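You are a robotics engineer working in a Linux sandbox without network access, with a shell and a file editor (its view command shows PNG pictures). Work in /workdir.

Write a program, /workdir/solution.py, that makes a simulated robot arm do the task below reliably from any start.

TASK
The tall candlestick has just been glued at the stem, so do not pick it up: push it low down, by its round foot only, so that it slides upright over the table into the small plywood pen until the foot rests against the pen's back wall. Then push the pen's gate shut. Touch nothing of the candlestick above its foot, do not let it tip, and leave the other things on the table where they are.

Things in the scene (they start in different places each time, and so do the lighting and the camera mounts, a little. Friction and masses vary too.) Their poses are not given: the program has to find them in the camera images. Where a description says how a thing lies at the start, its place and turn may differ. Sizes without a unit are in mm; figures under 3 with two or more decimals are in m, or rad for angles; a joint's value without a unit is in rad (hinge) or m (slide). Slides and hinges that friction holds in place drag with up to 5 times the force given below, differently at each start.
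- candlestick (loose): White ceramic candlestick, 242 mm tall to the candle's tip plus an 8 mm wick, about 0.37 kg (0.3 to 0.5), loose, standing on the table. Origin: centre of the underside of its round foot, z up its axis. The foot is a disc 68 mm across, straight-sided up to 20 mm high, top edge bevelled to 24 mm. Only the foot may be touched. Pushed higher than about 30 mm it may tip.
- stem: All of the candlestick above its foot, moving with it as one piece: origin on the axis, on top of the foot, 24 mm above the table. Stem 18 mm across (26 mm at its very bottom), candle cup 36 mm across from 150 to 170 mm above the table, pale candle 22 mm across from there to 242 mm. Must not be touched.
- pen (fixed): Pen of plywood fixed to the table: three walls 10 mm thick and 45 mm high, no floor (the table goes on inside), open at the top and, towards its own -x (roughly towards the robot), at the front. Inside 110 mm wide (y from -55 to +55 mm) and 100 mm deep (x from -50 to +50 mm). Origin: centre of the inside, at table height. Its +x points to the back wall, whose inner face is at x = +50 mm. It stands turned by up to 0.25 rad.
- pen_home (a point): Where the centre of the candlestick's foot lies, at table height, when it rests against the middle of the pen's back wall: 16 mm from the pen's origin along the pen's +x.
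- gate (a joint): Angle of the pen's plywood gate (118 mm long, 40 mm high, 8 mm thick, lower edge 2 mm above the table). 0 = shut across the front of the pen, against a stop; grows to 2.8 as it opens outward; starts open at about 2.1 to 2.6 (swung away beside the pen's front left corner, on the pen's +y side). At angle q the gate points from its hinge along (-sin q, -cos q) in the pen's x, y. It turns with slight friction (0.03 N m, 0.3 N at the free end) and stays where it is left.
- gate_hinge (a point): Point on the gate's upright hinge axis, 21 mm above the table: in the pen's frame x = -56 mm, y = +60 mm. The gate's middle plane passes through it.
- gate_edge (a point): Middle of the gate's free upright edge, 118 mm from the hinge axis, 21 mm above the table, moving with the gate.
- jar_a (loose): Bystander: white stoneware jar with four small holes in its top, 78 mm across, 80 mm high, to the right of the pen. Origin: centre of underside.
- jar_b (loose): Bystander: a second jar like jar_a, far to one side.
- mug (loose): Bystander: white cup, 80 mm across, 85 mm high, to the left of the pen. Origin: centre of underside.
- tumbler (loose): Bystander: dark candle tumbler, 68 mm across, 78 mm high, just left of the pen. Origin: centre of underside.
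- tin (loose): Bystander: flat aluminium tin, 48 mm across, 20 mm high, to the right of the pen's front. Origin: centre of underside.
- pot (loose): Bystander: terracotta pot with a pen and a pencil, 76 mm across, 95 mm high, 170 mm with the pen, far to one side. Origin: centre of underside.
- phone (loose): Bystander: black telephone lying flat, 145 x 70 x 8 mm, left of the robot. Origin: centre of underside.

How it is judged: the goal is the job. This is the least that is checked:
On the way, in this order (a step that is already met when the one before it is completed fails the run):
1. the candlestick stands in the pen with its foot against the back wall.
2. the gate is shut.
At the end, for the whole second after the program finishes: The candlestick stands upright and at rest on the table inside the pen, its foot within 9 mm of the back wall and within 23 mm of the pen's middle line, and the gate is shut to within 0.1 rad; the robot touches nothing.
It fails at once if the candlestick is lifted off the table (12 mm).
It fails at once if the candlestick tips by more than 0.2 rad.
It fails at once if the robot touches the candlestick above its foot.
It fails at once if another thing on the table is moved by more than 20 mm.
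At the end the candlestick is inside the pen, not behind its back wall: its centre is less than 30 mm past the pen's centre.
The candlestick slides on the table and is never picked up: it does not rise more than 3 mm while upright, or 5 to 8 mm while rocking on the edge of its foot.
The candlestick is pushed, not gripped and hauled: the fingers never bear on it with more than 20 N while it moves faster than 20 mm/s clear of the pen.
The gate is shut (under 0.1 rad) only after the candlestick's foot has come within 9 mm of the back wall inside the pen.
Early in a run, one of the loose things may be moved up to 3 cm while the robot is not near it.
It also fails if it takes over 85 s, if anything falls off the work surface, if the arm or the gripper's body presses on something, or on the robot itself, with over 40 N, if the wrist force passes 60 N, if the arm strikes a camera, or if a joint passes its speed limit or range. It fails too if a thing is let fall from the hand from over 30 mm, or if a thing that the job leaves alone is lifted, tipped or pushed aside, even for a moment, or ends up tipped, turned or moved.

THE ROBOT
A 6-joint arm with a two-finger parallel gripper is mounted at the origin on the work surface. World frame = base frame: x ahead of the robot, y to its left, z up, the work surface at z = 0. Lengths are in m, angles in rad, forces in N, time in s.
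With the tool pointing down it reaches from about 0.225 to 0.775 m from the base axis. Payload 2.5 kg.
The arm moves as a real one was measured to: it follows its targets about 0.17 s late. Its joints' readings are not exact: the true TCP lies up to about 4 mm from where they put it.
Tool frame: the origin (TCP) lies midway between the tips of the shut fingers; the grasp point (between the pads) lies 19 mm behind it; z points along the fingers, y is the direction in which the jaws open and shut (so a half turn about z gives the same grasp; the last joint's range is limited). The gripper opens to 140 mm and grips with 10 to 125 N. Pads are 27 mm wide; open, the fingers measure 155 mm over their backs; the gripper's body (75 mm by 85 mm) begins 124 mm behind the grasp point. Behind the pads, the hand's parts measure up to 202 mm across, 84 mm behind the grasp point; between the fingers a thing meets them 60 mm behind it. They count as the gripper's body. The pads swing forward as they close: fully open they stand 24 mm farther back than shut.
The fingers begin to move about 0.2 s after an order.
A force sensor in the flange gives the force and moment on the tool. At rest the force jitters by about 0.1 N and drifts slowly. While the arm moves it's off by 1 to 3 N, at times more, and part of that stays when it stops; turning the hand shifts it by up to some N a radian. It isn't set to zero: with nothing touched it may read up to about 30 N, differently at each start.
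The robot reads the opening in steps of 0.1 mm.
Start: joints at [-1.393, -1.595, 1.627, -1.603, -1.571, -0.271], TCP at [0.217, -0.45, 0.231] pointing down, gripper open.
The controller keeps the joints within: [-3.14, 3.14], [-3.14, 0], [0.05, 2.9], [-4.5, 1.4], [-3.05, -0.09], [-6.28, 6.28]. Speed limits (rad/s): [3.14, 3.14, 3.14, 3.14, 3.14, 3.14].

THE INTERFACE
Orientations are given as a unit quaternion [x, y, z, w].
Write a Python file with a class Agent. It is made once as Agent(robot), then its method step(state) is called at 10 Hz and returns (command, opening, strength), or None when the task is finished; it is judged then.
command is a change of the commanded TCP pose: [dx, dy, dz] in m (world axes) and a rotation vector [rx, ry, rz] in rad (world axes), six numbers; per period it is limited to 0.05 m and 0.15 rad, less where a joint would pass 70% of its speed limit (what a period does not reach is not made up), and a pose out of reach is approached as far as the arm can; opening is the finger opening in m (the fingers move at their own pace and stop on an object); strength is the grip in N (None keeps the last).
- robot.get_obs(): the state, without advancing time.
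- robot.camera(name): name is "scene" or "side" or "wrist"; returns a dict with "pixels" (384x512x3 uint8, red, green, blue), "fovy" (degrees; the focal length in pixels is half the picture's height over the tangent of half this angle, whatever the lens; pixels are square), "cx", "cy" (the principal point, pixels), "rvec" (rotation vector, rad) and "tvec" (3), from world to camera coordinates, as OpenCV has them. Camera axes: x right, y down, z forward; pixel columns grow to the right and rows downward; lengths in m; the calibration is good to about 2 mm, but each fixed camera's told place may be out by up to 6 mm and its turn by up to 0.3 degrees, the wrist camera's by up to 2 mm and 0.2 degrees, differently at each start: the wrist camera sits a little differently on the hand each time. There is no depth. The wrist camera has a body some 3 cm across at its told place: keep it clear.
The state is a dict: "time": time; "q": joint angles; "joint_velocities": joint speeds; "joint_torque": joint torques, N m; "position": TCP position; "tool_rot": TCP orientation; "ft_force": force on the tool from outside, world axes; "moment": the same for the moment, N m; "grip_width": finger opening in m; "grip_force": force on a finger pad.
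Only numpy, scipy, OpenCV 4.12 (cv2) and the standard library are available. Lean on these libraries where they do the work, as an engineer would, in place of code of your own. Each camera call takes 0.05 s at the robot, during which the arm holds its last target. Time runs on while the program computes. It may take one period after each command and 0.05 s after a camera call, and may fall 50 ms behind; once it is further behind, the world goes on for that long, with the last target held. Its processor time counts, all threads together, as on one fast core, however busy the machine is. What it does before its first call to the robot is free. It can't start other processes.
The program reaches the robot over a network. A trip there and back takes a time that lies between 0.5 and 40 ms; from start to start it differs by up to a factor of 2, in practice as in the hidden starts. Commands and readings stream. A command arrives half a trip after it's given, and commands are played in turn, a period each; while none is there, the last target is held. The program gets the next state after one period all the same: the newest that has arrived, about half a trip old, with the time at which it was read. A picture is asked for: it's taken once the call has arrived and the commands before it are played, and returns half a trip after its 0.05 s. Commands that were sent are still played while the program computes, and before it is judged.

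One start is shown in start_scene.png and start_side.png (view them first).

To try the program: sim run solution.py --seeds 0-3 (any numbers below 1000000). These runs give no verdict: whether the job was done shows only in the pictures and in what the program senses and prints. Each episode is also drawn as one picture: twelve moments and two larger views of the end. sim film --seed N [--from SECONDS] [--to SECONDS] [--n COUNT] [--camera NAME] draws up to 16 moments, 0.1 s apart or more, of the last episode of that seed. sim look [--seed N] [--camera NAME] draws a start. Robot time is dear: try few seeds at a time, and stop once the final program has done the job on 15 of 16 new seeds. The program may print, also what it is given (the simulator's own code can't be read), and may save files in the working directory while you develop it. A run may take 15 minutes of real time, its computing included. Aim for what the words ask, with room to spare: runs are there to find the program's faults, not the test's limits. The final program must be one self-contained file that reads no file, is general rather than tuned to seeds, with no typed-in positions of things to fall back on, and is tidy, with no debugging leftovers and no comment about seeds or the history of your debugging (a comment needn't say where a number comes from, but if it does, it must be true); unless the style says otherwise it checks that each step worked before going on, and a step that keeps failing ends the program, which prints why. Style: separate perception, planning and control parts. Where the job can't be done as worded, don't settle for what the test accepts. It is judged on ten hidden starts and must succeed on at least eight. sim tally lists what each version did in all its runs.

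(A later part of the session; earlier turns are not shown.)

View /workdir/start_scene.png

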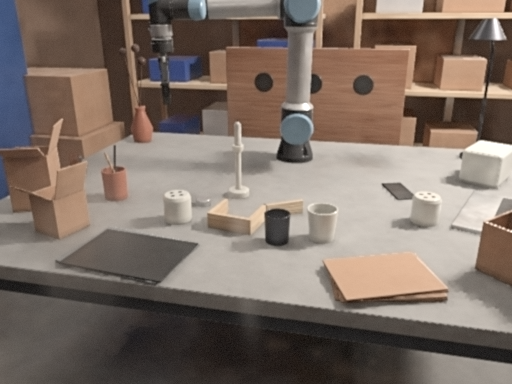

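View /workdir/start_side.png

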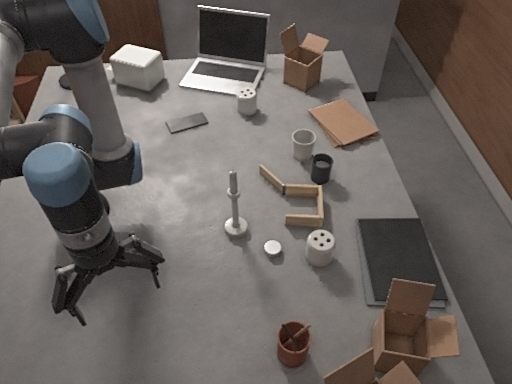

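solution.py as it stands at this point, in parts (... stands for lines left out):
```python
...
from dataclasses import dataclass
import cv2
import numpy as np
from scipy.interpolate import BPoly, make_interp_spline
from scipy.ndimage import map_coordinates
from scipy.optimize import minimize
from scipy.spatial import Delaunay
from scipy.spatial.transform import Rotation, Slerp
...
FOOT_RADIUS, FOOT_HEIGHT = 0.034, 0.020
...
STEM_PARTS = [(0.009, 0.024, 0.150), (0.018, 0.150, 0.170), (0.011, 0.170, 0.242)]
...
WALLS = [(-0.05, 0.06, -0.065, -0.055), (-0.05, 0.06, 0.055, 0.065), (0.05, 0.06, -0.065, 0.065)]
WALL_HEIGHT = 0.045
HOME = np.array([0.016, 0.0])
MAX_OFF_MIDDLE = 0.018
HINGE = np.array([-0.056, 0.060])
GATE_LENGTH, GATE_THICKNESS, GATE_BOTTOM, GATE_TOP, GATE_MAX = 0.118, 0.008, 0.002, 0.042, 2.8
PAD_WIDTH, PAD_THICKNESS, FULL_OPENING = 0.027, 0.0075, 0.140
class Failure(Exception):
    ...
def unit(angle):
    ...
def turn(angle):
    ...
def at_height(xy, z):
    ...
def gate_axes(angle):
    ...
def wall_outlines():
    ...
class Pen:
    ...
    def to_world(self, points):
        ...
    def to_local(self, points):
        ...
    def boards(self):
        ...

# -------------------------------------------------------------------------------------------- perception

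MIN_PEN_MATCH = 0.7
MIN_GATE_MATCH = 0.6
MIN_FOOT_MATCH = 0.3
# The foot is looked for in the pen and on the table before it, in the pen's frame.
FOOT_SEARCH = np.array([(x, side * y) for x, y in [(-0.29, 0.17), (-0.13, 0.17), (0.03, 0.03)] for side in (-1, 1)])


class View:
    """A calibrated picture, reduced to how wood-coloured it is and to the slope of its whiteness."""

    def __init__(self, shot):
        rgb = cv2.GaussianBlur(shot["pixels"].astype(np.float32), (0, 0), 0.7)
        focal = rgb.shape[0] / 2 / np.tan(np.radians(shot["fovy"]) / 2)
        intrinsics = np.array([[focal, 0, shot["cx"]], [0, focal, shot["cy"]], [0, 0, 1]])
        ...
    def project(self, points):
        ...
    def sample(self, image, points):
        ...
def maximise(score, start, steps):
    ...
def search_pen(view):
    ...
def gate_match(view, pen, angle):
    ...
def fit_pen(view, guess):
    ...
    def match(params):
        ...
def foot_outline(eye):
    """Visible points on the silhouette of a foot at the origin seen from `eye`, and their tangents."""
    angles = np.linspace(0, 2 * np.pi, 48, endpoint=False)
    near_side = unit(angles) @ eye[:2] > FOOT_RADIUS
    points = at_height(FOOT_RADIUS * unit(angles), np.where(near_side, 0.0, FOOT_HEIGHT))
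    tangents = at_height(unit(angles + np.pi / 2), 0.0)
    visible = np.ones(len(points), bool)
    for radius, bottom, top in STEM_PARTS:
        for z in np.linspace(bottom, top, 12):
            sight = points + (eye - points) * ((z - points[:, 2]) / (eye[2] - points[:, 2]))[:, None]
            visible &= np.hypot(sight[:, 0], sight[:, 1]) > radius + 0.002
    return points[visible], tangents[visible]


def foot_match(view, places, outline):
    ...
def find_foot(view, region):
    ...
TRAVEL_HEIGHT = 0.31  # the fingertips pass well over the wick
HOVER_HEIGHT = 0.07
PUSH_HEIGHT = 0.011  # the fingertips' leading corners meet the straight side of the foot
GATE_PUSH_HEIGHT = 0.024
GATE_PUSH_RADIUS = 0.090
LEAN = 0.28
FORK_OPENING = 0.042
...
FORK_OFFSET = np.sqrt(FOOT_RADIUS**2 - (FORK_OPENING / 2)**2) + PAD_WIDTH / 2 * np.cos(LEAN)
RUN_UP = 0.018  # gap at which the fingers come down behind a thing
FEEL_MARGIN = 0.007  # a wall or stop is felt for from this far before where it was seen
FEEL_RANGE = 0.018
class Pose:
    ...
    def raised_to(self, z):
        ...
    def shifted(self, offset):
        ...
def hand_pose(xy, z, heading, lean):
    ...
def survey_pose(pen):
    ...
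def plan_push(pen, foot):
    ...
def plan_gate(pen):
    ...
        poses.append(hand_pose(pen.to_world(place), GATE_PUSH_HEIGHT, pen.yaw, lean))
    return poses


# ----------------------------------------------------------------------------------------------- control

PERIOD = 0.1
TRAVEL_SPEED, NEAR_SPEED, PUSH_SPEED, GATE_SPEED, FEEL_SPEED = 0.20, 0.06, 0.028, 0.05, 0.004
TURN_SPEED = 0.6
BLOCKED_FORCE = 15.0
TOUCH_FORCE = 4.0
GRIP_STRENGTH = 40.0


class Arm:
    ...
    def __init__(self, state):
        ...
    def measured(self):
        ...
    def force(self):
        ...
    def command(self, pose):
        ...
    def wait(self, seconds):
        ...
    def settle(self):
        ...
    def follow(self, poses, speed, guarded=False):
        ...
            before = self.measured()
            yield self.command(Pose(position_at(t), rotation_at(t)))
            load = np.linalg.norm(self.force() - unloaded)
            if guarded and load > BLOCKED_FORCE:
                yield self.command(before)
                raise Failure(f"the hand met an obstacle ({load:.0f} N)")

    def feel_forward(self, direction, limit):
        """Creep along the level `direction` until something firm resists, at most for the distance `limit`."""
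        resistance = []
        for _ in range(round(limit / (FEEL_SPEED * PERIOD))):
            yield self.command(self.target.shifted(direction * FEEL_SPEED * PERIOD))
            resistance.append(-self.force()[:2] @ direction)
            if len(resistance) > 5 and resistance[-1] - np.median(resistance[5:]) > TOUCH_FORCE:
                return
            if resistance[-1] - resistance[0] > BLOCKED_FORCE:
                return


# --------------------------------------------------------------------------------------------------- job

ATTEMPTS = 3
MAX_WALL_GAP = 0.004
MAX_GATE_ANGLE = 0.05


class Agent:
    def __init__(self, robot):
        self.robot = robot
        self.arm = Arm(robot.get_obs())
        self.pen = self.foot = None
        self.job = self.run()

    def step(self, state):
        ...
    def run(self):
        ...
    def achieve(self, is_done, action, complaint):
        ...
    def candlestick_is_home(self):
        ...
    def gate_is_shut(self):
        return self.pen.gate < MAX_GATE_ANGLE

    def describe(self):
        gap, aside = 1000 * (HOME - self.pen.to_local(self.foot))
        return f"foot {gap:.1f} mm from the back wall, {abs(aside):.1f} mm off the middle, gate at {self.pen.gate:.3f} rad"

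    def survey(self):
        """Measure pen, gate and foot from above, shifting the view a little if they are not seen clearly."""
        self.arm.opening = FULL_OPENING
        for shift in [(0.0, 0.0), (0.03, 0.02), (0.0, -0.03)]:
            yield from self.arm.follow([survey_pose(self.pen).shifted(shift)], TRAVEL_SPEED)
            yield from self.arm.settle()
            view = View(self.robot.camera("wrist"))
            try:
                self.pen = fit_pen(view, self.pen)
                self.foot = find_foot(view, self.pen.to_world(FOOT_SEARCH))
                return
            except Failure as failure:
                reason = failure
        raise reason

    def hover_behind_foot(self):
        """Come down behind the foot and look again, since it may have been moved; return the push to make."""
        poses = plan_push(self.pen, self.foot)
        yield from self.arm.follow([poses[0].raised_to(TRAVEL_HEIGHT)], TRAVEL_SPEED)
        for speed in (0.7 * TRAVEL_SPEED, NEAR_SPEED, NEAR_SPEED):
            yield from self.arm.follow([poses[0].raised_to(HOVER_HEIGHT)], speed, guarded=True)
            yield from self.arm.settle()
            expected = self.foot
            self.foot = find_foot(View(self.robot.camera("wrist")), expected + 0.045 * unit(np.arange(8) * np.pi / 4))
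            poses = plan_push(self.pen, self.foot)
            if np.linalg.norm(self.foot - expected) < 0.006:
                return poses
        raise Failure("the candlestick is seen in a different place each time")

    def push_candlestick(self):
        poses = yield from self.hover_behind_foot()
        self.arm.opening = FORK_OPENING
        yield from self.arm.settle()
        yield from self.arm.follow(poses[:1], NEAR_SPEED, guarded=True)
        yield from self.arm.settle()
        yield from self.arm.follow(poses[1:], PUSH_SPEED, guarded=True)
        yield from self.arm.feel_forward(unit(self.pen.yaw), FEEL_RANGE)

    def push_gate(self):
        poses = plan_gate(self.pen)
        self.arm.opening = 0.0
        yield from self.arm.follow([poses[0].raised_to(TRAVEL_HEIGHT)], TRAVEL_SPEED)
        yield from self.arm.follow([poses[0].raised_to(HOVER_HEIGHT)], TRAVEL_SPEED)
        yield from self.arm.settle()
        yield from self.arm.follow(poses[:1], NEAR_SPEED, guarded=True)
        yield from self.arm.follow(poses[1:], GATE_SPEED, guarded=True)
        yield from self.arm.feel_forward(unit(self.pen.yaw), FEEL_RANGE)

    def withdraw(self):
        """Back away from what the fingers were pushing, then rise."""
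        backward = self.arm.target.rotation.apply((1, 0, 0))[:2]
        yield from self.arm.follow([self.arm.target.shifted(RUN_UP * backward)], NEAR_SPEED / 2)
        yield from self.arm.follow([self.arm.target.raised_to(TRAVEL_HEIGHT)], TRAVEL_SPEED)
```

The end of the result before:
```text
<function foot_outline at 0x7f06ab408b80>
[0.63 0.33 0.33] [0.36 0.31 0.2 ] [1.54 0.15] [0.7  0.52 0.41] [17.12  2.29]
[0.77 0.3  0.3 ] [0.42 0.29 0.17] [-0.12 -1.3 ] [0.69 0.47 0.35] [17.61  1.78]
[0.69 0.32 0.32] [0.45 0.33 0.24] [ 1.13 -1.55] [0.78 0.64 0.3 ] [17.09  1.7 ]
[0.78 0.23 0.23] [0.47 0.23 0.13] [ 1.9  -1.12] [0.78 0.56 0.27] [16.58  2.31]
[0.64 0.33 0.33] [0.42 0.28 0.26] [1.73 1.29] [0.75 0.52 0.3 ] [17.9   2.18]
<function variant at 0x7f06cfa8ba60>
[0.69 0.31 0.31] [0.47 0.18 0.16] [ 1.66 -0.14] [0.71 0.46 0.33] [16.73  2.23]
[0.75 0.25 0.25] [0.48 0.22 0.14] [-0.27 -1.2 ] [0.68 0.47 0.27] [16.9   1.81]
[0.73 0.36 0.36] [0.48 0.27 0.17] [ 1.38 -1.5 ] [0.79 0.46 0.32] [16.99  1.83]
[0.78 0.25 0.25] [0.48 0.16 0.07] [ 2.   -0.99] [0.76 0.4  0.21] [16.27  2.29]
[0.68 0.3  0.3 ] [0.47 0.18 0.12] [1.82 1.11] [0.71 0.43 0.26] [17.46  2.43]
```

```bash
cd /workdir; python3 - <<'E'
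s=open('solution.py').read()
def rep(a,b):
    global s
    assert s.count(a)==1,a
    s=s.replace(a,b)
rep('''    """Visible points on the silhouette of a foot at the origin seen from `eye`, and their tangents."""
    angles = np.linspace(0, 2 * np.pi, 48, endpoint=False)
    near_side = unit(angles) @ eye[:2] > FOOT_RADIUS
    points = at_height(FOOT_RADIUS * unit(angles), np.where(near_side, 0.0, FOOT_HEIGHT))
    tangents = at_height(unit(angles + np.pi / 2), 0.0)
''','''    """Points on the upper and lower rim of a foot at the origin that `eye` can see, and their tangents."""
    upper = FOOT_RADIUS * unit(np.linspace(0, 2 * np.pi, 48, endpoint=False))
    lower = upper[upper @ eye[:2] > FOOT_RADIUS**2]
    points = np.vstack([at_height(upper, FOOT_HEIGHT), at_height(lower, 0.0)])
    tangents = np.cross((0, 0, 1), points) / FOOT_RADIUS
''')
rep('''TRAVEL_SPEED, NEAR_SPEED, PUSH_SPEED, GATE_SPEED, FEEL_SPEED = 0.20, 0.06, 0.028, 0.05, 0.004
''','''TRAVEL_SPEED, DESCENT_SPEED, NEAR_SPEED = 0.16, 0.10, 0.04
PUSH_SPEED, GATE_SPEED, FEEL_SPEED = 0.025, 0.045, 0.004
''')
rep('''    def feel_forward(''','''    def go(self, pose, speed, guarded=False):
        """Move straight to `pose` and make sure of having arrived."""
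        yield from self.follow([pose], speed, guarded)
        yield from self.settle()

    def feel_forward(''')
rep('''            if len(resistance) > 5 and resistance[-1] - np.median(resistance[5:]) > TOUCH_FORCE:
                return
            if resistance[-1] - resistance[0] > BLOCKED_FORCE:
                return
''','''            if resistance[-1] - np.median(resistance) > TOUCH_FORCE:
                return
''')
a=s.index('    def survey(self)')
s=s[:a]+'''    def survey(self):
        """Measure pen, gate and foot from above, shifting the view a little if they are not seen clearly."""
        self.arm.opening = FULL_OPENING
        for shift in SURVEY_SHIFTS:
            try:
                yield from self.arm.go(survey_pose(self.pen).shifted(shift), TRAVEL_SPEED)
                view = View(self.robot.camera("wrist"))
                self.pen = fit_pen(view, self.pen)
                self.foot = find_foot(view, self.pen.to_world(FOOT_SEARCH))
                return
            except Failure as failure:
                reason = failure
        raise reason

    def hover_behind_foot(self):
        """Come down behind the foot and look again, since it may have been moved; return the push to make."""
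        poses = plan_push(self.pen, self.foot)
        yield from self.arm.go(poses[0].raised_to(TRAVEL_HEIGHT), TRAVEL_SPEED)
        for _ in range(ATTEMPTS):
            yield from self.arm.go(poses[0].raised_to(HOVER_HEIGHT), DESCENT_SPEED, guarded=True)
            expected = self.foot
            self.foot = find_foot(View(self.robot.camera("wrist")), expected + FOOT_RECHECK)
            poses = plan_push(self.pen, self.foot)
            if np.linalg.norm(self.foot - expected) < MAX_DISAGREEMENT:
                return poses
        raise Failure("the candlestick is seen in a different place each time")

    def push_candlestick(self):
        poses = yield from self.hover_behind_foot()
        self.arm.opening = FORK_OPENING
        yield from self.arm.settle()
        yield from self.arm.go(poses[0], NEAR_SPEED, guarded=True)
        yield from self.arm.follow(poses[1:], PUSH_SPEED, guarded=True)
        yield from self.arm.feel_forward(unit(self.pen.yaw), FEEL_RANGE)

    def push_gate(self):
        poses = plan_gate(self.pen)
        self.arm.opening = 0.0
        yield from self.arm.go(poses[0].raised_to(TRAVEL_HEIGHT), TRAVEL_SPEED)
        yield from self.arm.follow([poses[0].raised_to(HOVER_HEIGHT)], DESCENT_SPEED, guarded=True)
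        yield from self.arm.go(poses[0], NEAR_SPEED, guarded=True)
        yield from self.arm.follow(poses[1:], GATE_SPEED, guarded=True)
        yield from self.arm.feel_forward(unit(self.pen.yaw), FEEL_RANGE)

    def withdraw(self):
        """Back away from what the fingers were pushing, then rise."""
        backward = self.arm.target.rotation.apply((1, 0, 0))[:2]
        yield from self.arm.follow([self.arm.target.shifted(RUN_UP * backward)], NEAR_SPEED)
        yield from self.arm.follow([self.arm.target.raised_to(TRAVEL_HEIGHT)], TRAVEL_SPEED)
'''
rep('''MAX_GATE_ANGLE = 0.05
''','''MAX_GATE_ANGLE = 0.05
MAX_DISAGREEMENT = 0.006  # between two sightings of a foot that has not moved
SURVEY_SHIFTS = [(0.0, 0.0), (0.03, 0.02), (-0.02, -0.02)]
''')
rep('''for side in (-1, 1)])
''','''for side in (-1, 1)])
# On a second look it is looked for round the place where it was.
FOOT_RECHECK = 0.045 * unit(np.arange(8) * np.pi / 4)
''')
rep('''        return f"foot {gap:.1f} mm from the back wall, {abs(aside):.1f} mm off the middle, gate at {self.pen.gate:.3f} rad"''','''        return (f"foot {gap:.1f} mm from the back wall and {abs(aside):.1f} mm off the middle, "
                f"gate at {self.pen.gate:.3f} rad")''')
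open('solution.py','w').write(s)
E
python3 dev/v5.py 1; python3 dev/mk.py; cp dev/logged.py dev/faults.py; cat >> dev/faults.py <<'E'
_n={'f':0,'feel':0}
_ff2=find_foot
def find_foot(*a):
    f=_ff2(*a); _n['f']+=1
    return f+np.array([0.021,0.021]) if _n['f']==1 else f
_fe2=Arm.feel_forward
def _feel2(s,d,l):
    _n['feel']+=1
    if _n['feel'] in (1,3): return
    yield from _fe2(s,d,l)
Arm.feel_forward=_feel2
E
cp solution.py dev/near.py; cat >> dev/near.py <<'E'
def _run(self):
    a=self.arm
    yield from a.follow([a.target.raised_to(TRAVEL_HEIGHT)],TRAVEL_SPEED)
    yield from a.go(hand_pose((0.47,0),TRAVEL_HEIGHT,0,0),TRAVEL_SPEED)
    p=hand_pose((0.315,0),PUSH_HEIGHT,0,LEAN)
    yield from a.go(p.raised_to(TRAVEL_HEIGHT),TRAVEL_SPEED); a.opening=FORK_OPENING
    yield from a.go(p.raised_to(HOVER_HEIGHT),DESCENT_SPEED,True)
    yield from a.go(p,NEAR_SPEED,True); print(a.state['q'],a.state['joint_torque'])
Agent.run=_run
E
sim run dev/faults.py --seeds 0; sim run dev/near.py --seeds 1
```

```text
<function foot_outline at 0x7f39a2628c20>
[0.69 0.31 0.31] [0.47 0.18 0.16] [ 1.66 -0.14] [0.71 0.46 0.33] [16.73  2.23]
[0.75 0.25 0.25] [0.48 0.22 0.14] [-0.27 -1.2 ] [0.68 0.47 0.27] [16.9   1.81]
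[0.73 0.36 0.36] [0.48 0.27 0.17] [ 1.38 -1.5 ] [0.79 0.46 0.32] [16.99  1.83]
[0.78 0.25 0.25] [0.48 0.16 0.07] [ 2.   -0.99] [0.76 0.4  0.21] [16.27  2.29]
[0.68 0.3  0.3 ] [0.47 0.18 0.12] [1.82 1.11] [0.71 0.43 0.26] [17.46  2.43]
seed 0: ran (63.18 s, 0.83 s of it while the program computed)
  peaks (forces smoothed over 0.04 s; joint_speed as a share of its limit): {'wrist_N': 10.42, 'joint_speed': 0.45}
  printed:
    t=4.4 pen [ 0.6927 -0.0317 -0.0885  2.2887] q 0.90 g 1.00 | foot [-178.4  -66.7] q 0.78
    foot [-177.3  -65.7] q 0.55
    foot [-176.7  -65.3] q 0.54
    t=24.8 pen [ 0.6926 -0.0314 -0.0842  2.2906] q 0.88 g 1.00 | foot [11.1  1.3] q 0.73
    foot [11.2  1.3] q 0.64
    t=33.6 felt after 5.6 mm
    t=37.0 pen [ 0.6927 -0.0319 -0.0844  2.2946] q 0.87 g 1.00 | foot [16.8  3.4] q 0.72
    t=50.8 pen [ 0.6927 -0.0323 -0.0871  0.0552] q 0.88 g 0.86 | foot [17.   3.9] q 0.70
    t=58.3 felt after 7.2 mm
    t=61.5 pen [ 0.6928 -0.0318 -0.0864 -0.0124] q 0.88 g 0.88 | foot [16.9  3.6] q 0.71
    Done: foot -0.9 mm from the back wall and 3.6 mm off the middle, gate at -0.012 rad.
seed 0 drawn, picture: /workdir/pics/film_18_0.png
1 run
seed 1: ran (11.71 s)
  peaks (forces smoothed over 0.04 s; joint_speed as a share of its limit): {'wrist_N': 1.19, 'joint_speed': 0.45}
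  printed:
    [-0.655032 -2.286792  2.719284 -2.227428 -1.401636  2.50566 ] [ 4.33478390e-02  7.64092985e+00 -2.22541420e+01 -2.94327304e+00
      2.62709117e-01  6.73932162e-03]
seed 1 drawn, picture: /workdir/pics/film_19_1.png
1 run
```

View /workdir/pics/film_19_1.png

View /workdir/pics/film_18_0.png

```bash
cd /workdir; cat solution.py; awk 'length>120' solution.py
```

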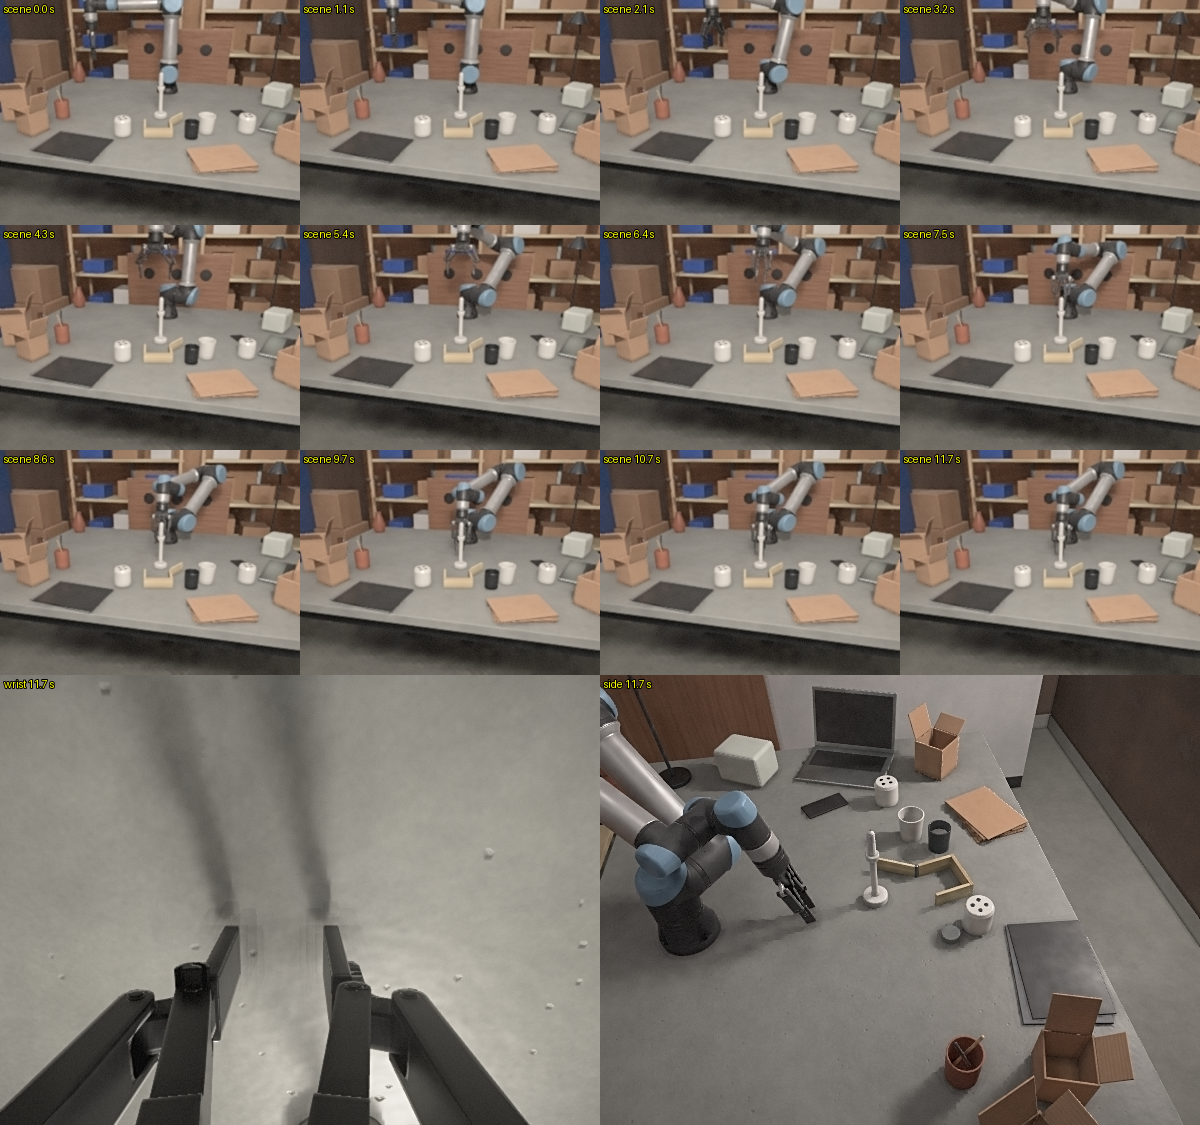

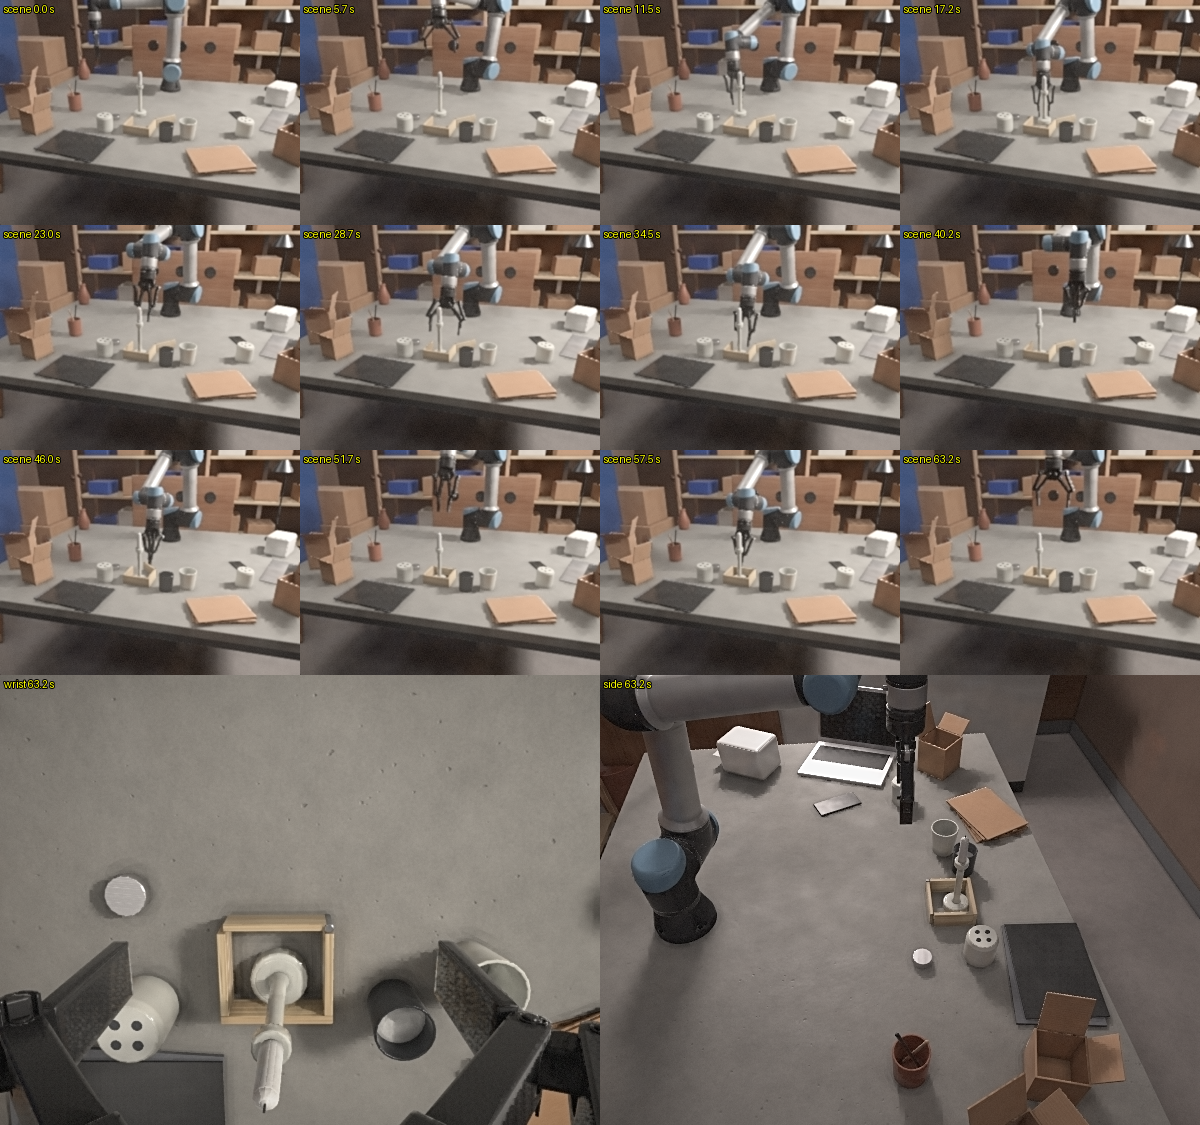

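```text
"""Slide the candlestick into the pen by its foot, then push the gate shut.

The half-open fingers form a fork in which the round foot centres itself. The hand leans back, with the
wrist camera trailing, so that it stays clear of the stem. The side camera finds the pen roughly, the wrist
camera measures everything closely, and the force sensor feels the back wall and the gate's stop.

Units are m, rad, N and s.
"""
from dataclasses import dataclass

import cv2
import numpy as np
from scipy.interpolate import BPoly, make_interp_spline
from scipy.ndimage import map_coordinates
from scipy.optimize import minimize
from scipy.spatial import Delaunay
from scipy.spatial.transform import Rotation, Slerp

# ---------------------------------------------------------------------------------------------- geometry

FOOT_RADIUS, FOOT_HEIGHT = 0.034, 0.020
# Upright cylinders (radius, bottom, top): stem, cup and candle.
STEM_PARTS = [(0.009, 0.024, 0.150), (0.018, 0.150, 0.170), (0.011, 0.170, 0.242)]

# In the pen's frame. Walls are (x from, x to, y from, y to).
WALLS = [(-0.05, 0.06, -0.065, -0.055), (-0.05, 0.06, 0.055, 0.065), (0.05, 0.06, -0.065, 0.065)]
WALL_HEIGHT = 0.045
HOME = np.array([0.016, 0.0])
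MAX_OFF_MIDDLE = 0.018
HINGE = np.array([-0.056, 0.060])
GATE_LENGTH, GATE_THICKNESS, GATE_BOTTOM, GATE_TOP, GATE_MAX = 0.118, 0.008, 0.002, 0.042, 2.8

PAD_WIDTH, PAD_THICKNESS, FULL_OPENING = 0.027, 0.0075, 0.140


class Failure(Exception):
    """A step did not work; the message says why."""


def unit(angle):
    return np.stack([np.cos(angle), np.sin(angle)], axis=-1)


def turn(angle):
    return np.array([[np.cos(angle), -np.sin(angle)], [np.sin(angle), np.cos(angle)]])


def at_height(xy, z):
    xy = np.asarray(xy, float)
    return np.concatenate([xy, np.broadcast_to(z, xy.shape[:-1])[..., None]], axis=-1)


def gate_axes(angle):
    """Directions in the pen's frame: along the gate from its hinge, and out of its outer face."""
    return -np.array([np.sin(angle), np.cos(angle)]), np.array([-np.cos(angle), np.sin(angle)])


def wall_outlines():
    return [np.array([(x0, y0), (x1, y0), (x1, y1), (x0, y1)]) for x0, x1, y0, y1 in WALLS]


@dataclass(frozen=True)
class Pen:
    """The pen's place and turn on the table, and the angle of its gate."""
    x: float
    y: float
    yaw: float
    gate: float = 0.0

    def to_world(self, points):
        return np.asarray(points) @ turn(self.yaw).T + (self.x, self.y)

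    def to_local(self, points):
        return (np.asarray(points) - (self.x, self.y)) @ turn(self.yaw)

    def boards(self):
        """World corners of the three walls and the gate, 4 x 8 x 3."""
        along, out = gate_axes(self.gate)
        gate = HINGE + [along * s * GATE_LENGTH + out * t * GATE_THICKNESS / 2 for s in (0, 1) for t in (-1, 1)]
        prisms = [(wall, (0.0, WALL_HEIGHT)) for wall in wall_outlines()] + [(gate, (GATE_BOTTOM, GATE_TOP))]
        return np.array([np.vstack([at_height(self.to_world(plan), z) for z in zs]) for plan, zs in prisms])


# -------------------------------------------------------------------------------------------- perception

MIN_PEN_MATCH = 0.7
MIN_GATE_MATCH = 0.6
MIN_FOOT_MATCH = 0.3
# The foot is looked for in the pen and on the table before it, in the pen's frame.
FOOT_SEARCH = np.array([(x, side * y) for x, y in [(-0.29, 0.17), (-0.13, 0.17), (0.03, 0.03)] for side in (-1, 1)])
# On a second look it is looked for round the place where it was.
FOOT_RECHECK = 0.045 * unit(np.arange(8) * np.pi / 4)


class View:
    """A calibrated picture, reduced to how wood-coloured it is and to the slope of its whiteness."""

    def __init__(self, shot):
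        rgb = cv2.GaussianBlur(shot["pixels"].astype(np.float32), (0, 0), 0.7)
        focal = rgb.shape[0] / 2 / np.tan(np.radians(shot["fovy"]) / 2)
        intrinsics = np.array([[focal, 0, shot["cx"]], [0, focal, shot["cy"]], [0, 0, 1]])
        rotation = Rotation.from_rotvec(shot["rvec"]).as_matrix()
        self.matrix = intrinsics @ np.c_[rotation, shot["tvec"]]
        self.centre = -rotation.T @ shot["tvec"]

        # The grey table fills most of the picture, so the median gives the colour of the light.
        warmth = (rgb[..., 0] - rgb[..., 2]) / (rgb.sum(axis=2) + 30)
        self.wood = np.clip((warmth - np.median(warmth) - 0.025) / 0.04, 0, 1)
        self.slope_v, self.slope_u = np.gradient(np.log(rgb.min(axis=2) + 20))

    def project(self, points):
        pixels = cv2.perspectiveTransform(points.reshape(-1, 1, 3), self.matrix)
        return pixels.reshape(*points.shape[:-1], 2)

    def sample(self, image, points):
        pixels = self.project(points)
        return map_coordinates(image, [pixels[..., 1], pixels[..., 0]], order=1)


def maximise(score, start, steps):
    """Climb from `start` to the nearest peak of `score`; return the peak's place and height."""
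    simplex = start + np.vstack([np.zeros(len(steps)), np.diag(steps)])
    result = minimize(lambda p: -score(p), start, method="Nelder-Mead",
                      options={"initial_simplex": simplex, "xatol": 2e-4, "fatol": 1e-3, "maxfev": 250})
    return result.x, -result.fun


def search_pen(view):
    """Find the pen roughly, by matching its U against a floor plan of all that is wood-coloured."""
    cell, half = 0.003, 32
    xs, ys = np.arange(0.2, 0.9, cell), np.arange(-0.45, 0.45, cell)
    grid = np.stack(np.meshgrid(xs, ys), axis=-1)
    plan = np.min([view.sample(view.wood, at_height(grid, z)) for z in (0.005, 0.022, 0.040)], axis=0)
    candidates = []
    for yaw in np.linspace(-0.35, 0.35, 21):
        template = np.zeros((2 * half + 1, 2 * half + 1), np.float32)
        for wall in wall_outlines():
            cv2.fillConvexPoly(template, np.int32((wall @ turn(yaw).T / cell + half) * 16), 1.0, shift=4)
        _, match, _, (i, j) = cv2.minMaxLoc(cv2.matchTemplate(plan, template / template.sum(), cv2.TM_CCOEFF))
        candidates.append((match, xs[i + half], ys[j + half], yaw))
    match, x, y, yaw = max(candidates)
    if match < 0.2:
        raise Failure(f"no pen in the side camera's picture (match {match:.2f})")
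    return Pen(x, y, yaw)


def gate_match(view, pen, angle):
    """How much more wood there is along the gate's top edge than beside the gate, were it at `angle`."""
    along, out = gate_axes(angle)
    line = HINGE + np.outer(np.linspace(0.025, GATE_LENGTH - 0.005, 20), along)
    wood = [view.sample(view.wood, at_height(pen.to_world(line + shift * out), GATE_TOP)).mean()
            for shift in (0.0, -0.01, 0.01)]
    return wood[0] - min(wood[1:])


def fit_pen(view, guess):
    """Measure pen and gate, by fitting their silhouette to the wood in a close view."""
    reach = at_height(guess.to_world([(x, y) for x in (-0.19, 0.09) for y in (-0.1, 0.2)]), GATE_TOP)
    left, top, width, height = cv2.boundingRect(np.clip(view.project(reach), 0, None).astype(np.int32))
    wood = view.wood[top:top + height, left:left + width]

    def match(params):
        drawn = np.zeros(wood.shape, np.uint8)
        for corners in view.project(Pen(*params).boards()) - (left, top):
            cv2.fillConvexPoly(drawn, cv2.convexHull(np.int32(corners * 16)), 255, cv2.LINE_AA, 4)
        drawn = drawn.astype(np.float32) / 255
        return 2 * np.minimum(drawn, wood).sum() / (drawn.sum() + wood.sum())

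    params = np.array([guess.x, guess.y, guess.yaw, guess.gate])
    for step in (0.008, 0.003):
        params[3] = max(np.arange(0, GATE_MAX + 0.01, 0.04), key=lambda angle: match([*params[:3], angle]))
        params, quality = maximise(match, params, [step, step, 5 * step, 10 * step])
    pen = Pen(*params)
    gate_quality = gate_match(view, pen, pen.gate)
    if quality < MIN_PEN_MATCH or gate_quality < MIN_GATE_MATCH:
        raise Failure(f"pen and gate are not seen clearly (match {quality:.2f} and {gate_quality:.2f})")
    return pen


def foot_outline(eye):
    """Points on the upper and lower rim of a foot at the origin that `eye` can see, and their tangents."""
    upper = FOOT_RADIUS * unit(np.linspace(0, 2 * np.pi, 48, endpoint=False))
    lower = upper[upper @ eye[:2] > FOOT_RADIUS**2]
    points = np.vstack([at_height(upper, FOOT_HEIGHT), at_height(lower, 0.0)])
    tangents = np.cross((0, 0, 1), points) / FOOT_RADIUS
    visible = np.ones(len(points), bool)
    for radius, bottom, top in STEM_PARTS:
        for z in np.linspace(bottom, top, 12):
            sight = points + (eye - points) * ((z - points[:, 2]) / (eye[2] - points[:, 2]))[:, None]
            visible &= np.hypot(sight[:, 0], sight[:, 1]) > radius + 0.002
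    return points[visible], tangents[visible]


def foot_match(view, places, outline):
    """How well a white foot at each of `places` explains the edges in the picture, from -1 to 1."""
    points, tangents = outline
    points = points + at_height(places, 0.0)[..., None, :]
    along = view.project(points + 0.001 * tangents) - view.project(points)
    along /= np.linalg.norm(along, axis=-1, keepdims=True)
    inward = view.sample(view.slope_u, points) * along[..., 1] - view.sample(view.slope_v, points) * along[..., 0]
    return np.mean(inward / (np.abs(inward) + 0.05), axis=-1)


def find_foot(view, region):
    """Find the centre of the candlestick's foot within the convex hull of the world points `region`."""
    axes = [np.arange(low, high, 0.002) for low, high in zip(region.min(axis=0), region.max(axis=0))]
    places = np.stack(np.meshgrid(*axes), axis=-1).reshape(-1, 2)
    places = places[Delaunay(region).find_simplex(places) >= 0]
    outline = foot_outline(view.centre - at_height(region.mean(axis=0), 0.0))
    matches = np.concatenate([foot_match(view, part, outline) for part in np.array_split(places, 50)])
    place = places[matches.argmax()]
    outline = foot_outline(view.centre - at_height(place, 0.0))
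    place, quality = maximise(lambda p: foot_match(view, p, outline), place, [0.0015, 0.0015])
    if quality < MIN_FOOT_MATCH:
        raise Failure(f"the candlestick's foot is not seen clearly (match {quality:.2f})")
    return place


# ---------------------------------------------------------------------------------------------- planning

TRAVEL_HEIGHT = 0.31  # the fingertips pass well over the wick
HOVER_HEIGHT = 0.07
PUSH_HEIGHT = 0.011  # the fingertips' leading corners meet the straight side of the foot
GATE_PUSH_HEIGHT = 0.024
GATE_PUSH_RADIUS = 0.090
LEAN = 0.28
FORK_OPENING = 0.042
# How far the TCP trails the centre of a foot that sits in the fork.
FORK_OFFSET = np.sqrt(FOOT_RADIUS**2 - (FORK_OPENING / 2)**2) + PAD_WIDTH / 2 * np.cos(LEAN)
RUN_UP = 0.018  # gap at which the fingers come down behind a thing
FEEL_MARGIN = 0.007  # a wall or stop is felt for from this far before where it was seen
FEEL_RANGE = 0.018


@dataclass(frozen=True)
class Pose:
    position: np.ndarray
    rotation: Rotation

    def raised_to(self, z):
        return Pose(at_height(self.position[:2], z), self.rotation)

    def shifted(self, offset):
        return Pose(self.position + at_height(offset, 0.0), self.rotation)


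def hand_pose(xy, z, heading, lean):
    """The fingers point down and by `lean` towards `heading`; the jaws lie across it and the camera trails."""
    return Pose(at_height(xy, z), Rotation.from_euler("ZY", [heading, np.pi - lean]))


def survey_pose(pen):
    """Where the wrist camera sees the pen, the gate and the table before them between the open fingers."""
    return hand_pose(pen.to_world((-0.13, 0.02)), TRAVEL_HEIGHT, pen.yaw, 0.0)


def plan_push(pen, foot):
    """Hand poses that take the foot along the pen's middle line to just short of the back wall."""
    start, end = pen.to_local(foot), HOME - (FEEL_MARGIN, 0.0)
    bend, mouth = np.array([-0.095, 0.0]), np.array([-0.045, 0.0])
    if start[0] < bend[0] - 0.02:
        curve = BPoly(np.array([start, bend, mouth])[:, None], [0, 1])
        track = np.vstack([curve(np.linspace(0, 1, 30)), end])
        headings = np.arctan2(*np.gradient(track, axis=0).T[::-1])
    elif abs(start[1]) < MAX_OFF_MIDDLE:
        track = np.array([start, (max(start[0], end[0]), start[1])])
        headings = np.zeros(2)
    else:
        raise Failure("the candlestick stands too close beside a wall of the pen to be pushed in")
    track = np.vstack([track[0] - RUN_UP * unit(headings[0]), track])
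    headings = np.r_[headings[0], headings]
    return [hand_pose(pen.to_world(centre - FORK_OFFSET * unit(heading)), PUSH_HEIGHT, pen.yaw + heading, LEAN)
            for centre, heading in zip(track, headings)]


def plan_gate(pen):
    """Hand poses that sweep the shut fingers round the hinge, from behind the gate to just short of its stop."""
    first, last = pen.gate + RUN_UP / GATE_PUSH_RADIUS, FEEL_MARGIN / GATE_PUSH_RADIUS
    poses = []
    for angle in np.linspace(first, last, 40):
        along, out = gate_axes(angle)
        # Upright behind the open gate, leaning away from the candle as the gate closes.
        lean = np.interp(angle, (0.5, 1.5), (LEAN, 0.0))
        fingers = np.abs(out) @ (PAD_WIDTH / 2 * np.cos(lean), PAD_THICKNESS)
        place = HINGE + GATE_PUSH_RADIUS * along + (GATE_THICKNESS / 2 + fingers) * out
        poses.append(hand_pose(pen.to_world(place), GATE_PUSH_HEIGHT, pen.yaw, lean))
    return poses


# ----------------------------------------------------------------------------------------------- control

PERIOD = 0.1
TRAVEL_SPEED, DESCENT_SPEED, NEAR_SPEED = 0.16, 0.10, 0.04
PUSH_SPEED, GATE_SPEED, FEEL_SPEED = 0.025, 0.045, 0.004
TURN_SPEED = 0.6
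BLOCKED_FORCE = 15.0
TOUCH_FORCE = 4.0
GRIP_STRENGTH = 40.0


class Arm:
    """Motions as generators that yield one command per period; `state` is kept fresh from outside."""

    def __init__(self, state):
        self.state = state
        self.target = self.measured()
        self.opening = FULL_OPENING

    def measured(self):
        return Pose(np.array(self.state["position"]), Rotation.from_quat(self.state["tool_rot"]))

    def force(self):
        return np.array(self.state["ft_force"])

    def command(self, pose):
        change = np.r_[pose.position - self.target.position, (pose.rotation * self.target.rotation.inv()).as_rotvec()]
        self.target = pose
        return change, self.opening, GRIP_STRENGTH

    def wait(self, seconds):
        for _ in range(round(seconds / PERIOD)):
            yield self.command(self.target)

    def settle(self):
        """Wait until arm and fingers have arrived."""
        for _ in range(30):
            yield self.command(self.target)
            miss = np.linalg.norm(self.measured().position - self.target.position)
            still = np.abs(self.state["joint_velocities"]).max() < 0.01
            if still and miss < 0.002 and abs(self.state["grip_width"] - self.opening) < 0.003:
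                return
        self.target = self.measured()
        raise Failure(f"the hand did not arrive (off by {miss:.3f} m, opening {self.state['grip_width']:.3f} m)")

    def follow(self, poses, speed, guarded=False):
        """Pass through `poses` with a soft start and stop; if `guarded`, give way to an obstacle."""
        poses = [self.target, *poses]
        positions = np.array([pose.position for pose in poses])
        rotations = Rotation.concatenate([pose.rotation for pose in poses])
        legs = np.maximum(np.linalg.norm(np.diff(positions, axis=0), axis=1) / speed,
                          (rotations[1:] * rotations[:-1].inv()).magnitude() / TURN_SPEED)
        times = np.r_[0, np.cumsum(legs + 1e-6)]
        position_at, rotation_at = make_interp_spline(times, positions, k=1), Slerp(times, rotations)
        share = np.linspace(0, 1, max(4, int(np.ceil(times[-1] / PERIOD))) + 1)[1:]
        unloaded = self.force()
        for t in times[-1] * share**2 * (3 - 2 * share):
            before = self.measured()
            yield self.command(Pose(position_at(t), rotation_at(t)))
            load = np.linalg.norm(self.force() - unloaded)
            if guarded and load > BLOCKED_FORCE:
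                yield self.command(before)
                raise Failure(f"the hand met an obstacle ({load:.0f} N)")

    def go(self, pose, speed, guarded=False):
        """Move straight to `pose` and make sure of having arrived."""
        yield from self.follow([pose], speed, guarded)
        yield from self.settle()

    def feel_forward(self, direction, limit):
        """Creep along the level `direction` until something firm resists, at most for the distance `limit`."""
        resistance = []
        for _ in range(round(limit / (FEEL_SPEED * PERIOD))):
            yield self.command(self.target.shifted(direction * FEEL_SPEED * PERIOD))
            resistance.append(-self.force()[:2] @ direction)
            if resistance[-1] - np.median(resistance) > TOUCH_FORCE:
                return


# --------------------------------------------------------------------------------------------------- job

ATTEMPTS = 3
MAX_WALL_GAP = 0.004
MAX_GATE_ANGLE = 0.05
MAX_DISAGREEMENT = 0.006  # between two sightings of a foot that has not moved
SURVEY_SHIFTS = [(0.0, 0.0), (0.03, 0.02), (-0.02, -0.02)]


class Agent:
    def __init__(self, robot):
        self.robot = robot
        self.arm = Arm(robot.get_obs())
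        self.pen = self.foot = None
        self.job = self.run()

    def step(self, state):
        self.arm.state = state
        try:
            return next(self.job, None)
        except Failure as failure:
            print(f"Giving up: {failure}.")
            return None

    def run(self):
        self.pen = search_pen(View(self.robot.camera("side")))
        yield from self.arm.follow([self.arm.target.raised_to(TRAVEL_HEIGHT)], TRAVEL_SPEED)
        yield from self.survey()
        yield from self.achieve(self.candlestick_is_home, self.push_candlestick, "the foot is not at the back wall")
        yield from self.achieve(self.gate_is_shut, self.push_gate, "the gate is not shut")
        if not self.candlestick_is_home():
            raise Failure("the candlestick left the back wall while the gate was being shut")
        print(f"Done: {self.describe()}.")

    def achieve(self, is_done, action, complaint):
        """Repeat `action`, withdrawing and looking after each try, until `is_done`."""
        for _ in range(ATTEMPTS):
            try:
                yield from action()
            except Failure as failure:
                print(f"Try broken off: {failure}.")
            yield from self.withdraw()
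            yield from self.survey()
            if is_done():
                return
        raise Failure(f"{complaint} after {ATTEMPTS} tries ({self.describe()})")

    def candlestick_is_home(self):
        gap, aside = HOME - self.pen.to_local(self.foot)
        return abs(gap) < MAX_WALL_GAP and abs(aside) < MAX_OFF_MIDDLE

    def gate_is_shut(self):
        return self.pen.gate < MAX_GATE_ANGLE

    def describe(self):
        gap, aside = 1000 * (HOME - self.pen.to_local(self.foot))
        return (f"foot {gap:.1f} mm from the back wall and {abs(aside):.1f} mm off the middle, "
                f"gate at {self.pen.gate:.3f} rad")

    def survey(self):
        """Measure pen, gate and foot from above, shifting the view a little if they are not seen clearly."""
        self.arm.opening = FULL_OPENING
        for shift in SURVEY_SHIFTS:
            try:
                yield from self.arm.go(survey_pose(self.pen).shifted(shift), TRAVEL_SPEED)
                view = View(self.robot.camera("wrist"))
                self.pen = fit_pen(view, self.pen)
                self.foot = find_foot(view, self.pen.to_world(FOOT_SEARCH))
                return
            except Failure as failure:
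                reason = failure
        raise reason

    def hover_behind_foot(self):
        """Come down behind the foot and look again, since it may have been moved; return the push to make."""
        poses = plan_push(self.pen, self.foot)
        yield from self.arm.go(poses[0].raised_to(TRAVEL_HEIGHT), TRAVEL_SPEED)
        for _ in range(ATTEMPTS):
            yield from self.arm.go(poses[0].raised_to(HOVER_HEIGHT), DESCENT_SPEED, guarded=True)
            expected = self.foot
            self.foot = find_foot(View(self.robot.camera("wrist")), expected + FOOT_RECHECK)
            poses = plan_push(self.pen, self.foot)
            if np.linalg.norm(self.foot - expected) < MAX_DISAGREEMENT:
                return poses
        raise Failure("the candlestick is seen in a different place each time")

    def push_candlestick(self):
        poses = yield from self.hover_behind_foot()
        self.arm.opening = FORK_OPENING
        yield from self.arm.settle()
        yield from self.arm.go(poses[0], NEAR_SPEED, guarded=True)
        yield from self.arm.follow(poses[1:], PUSH_SPEED, guarded=True)
        yield from self.arm.feel_forward(unit(self.pen.yaw), FEEL_RANGE)

    def push_gate(self):
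        poses = plan_gate(self.pen)
        self.arm.opening = 0.0
        yield from self.arm.go(poses[0].raised_to(TRAVEL_HEIGHT), TRAVEL_SPEED)
        yield from self.arm.follow([poses[0].raised_to(HOVER_HEIGHT)], DESCENT_SPEED, guarded=True)
        yield from self.arm.go(poses[0], NEAR_SPEED, guarded=True)
        yield from self.arm.follow(poses[1:], GATE_SPEED, guarded=True)
        yield from self.arm.feel_forward(unit(self.pen.yaw), FEEL_RANGE)

    def withdraw(self):
        """Back away from what the fingers were pushing, then rise."""
        backward = self.arm.target.rotation.apply((1, 0, 0))[:2]
        yield from self.arm.follow([self.arm.target.shifted(RUN_UP * backward)], NEAR_SPEED)
        yield from self.arm.follow([self.arm.target.raised_to(TRAVEL_HEIGHT)], TRAVEL_SPEED)
```

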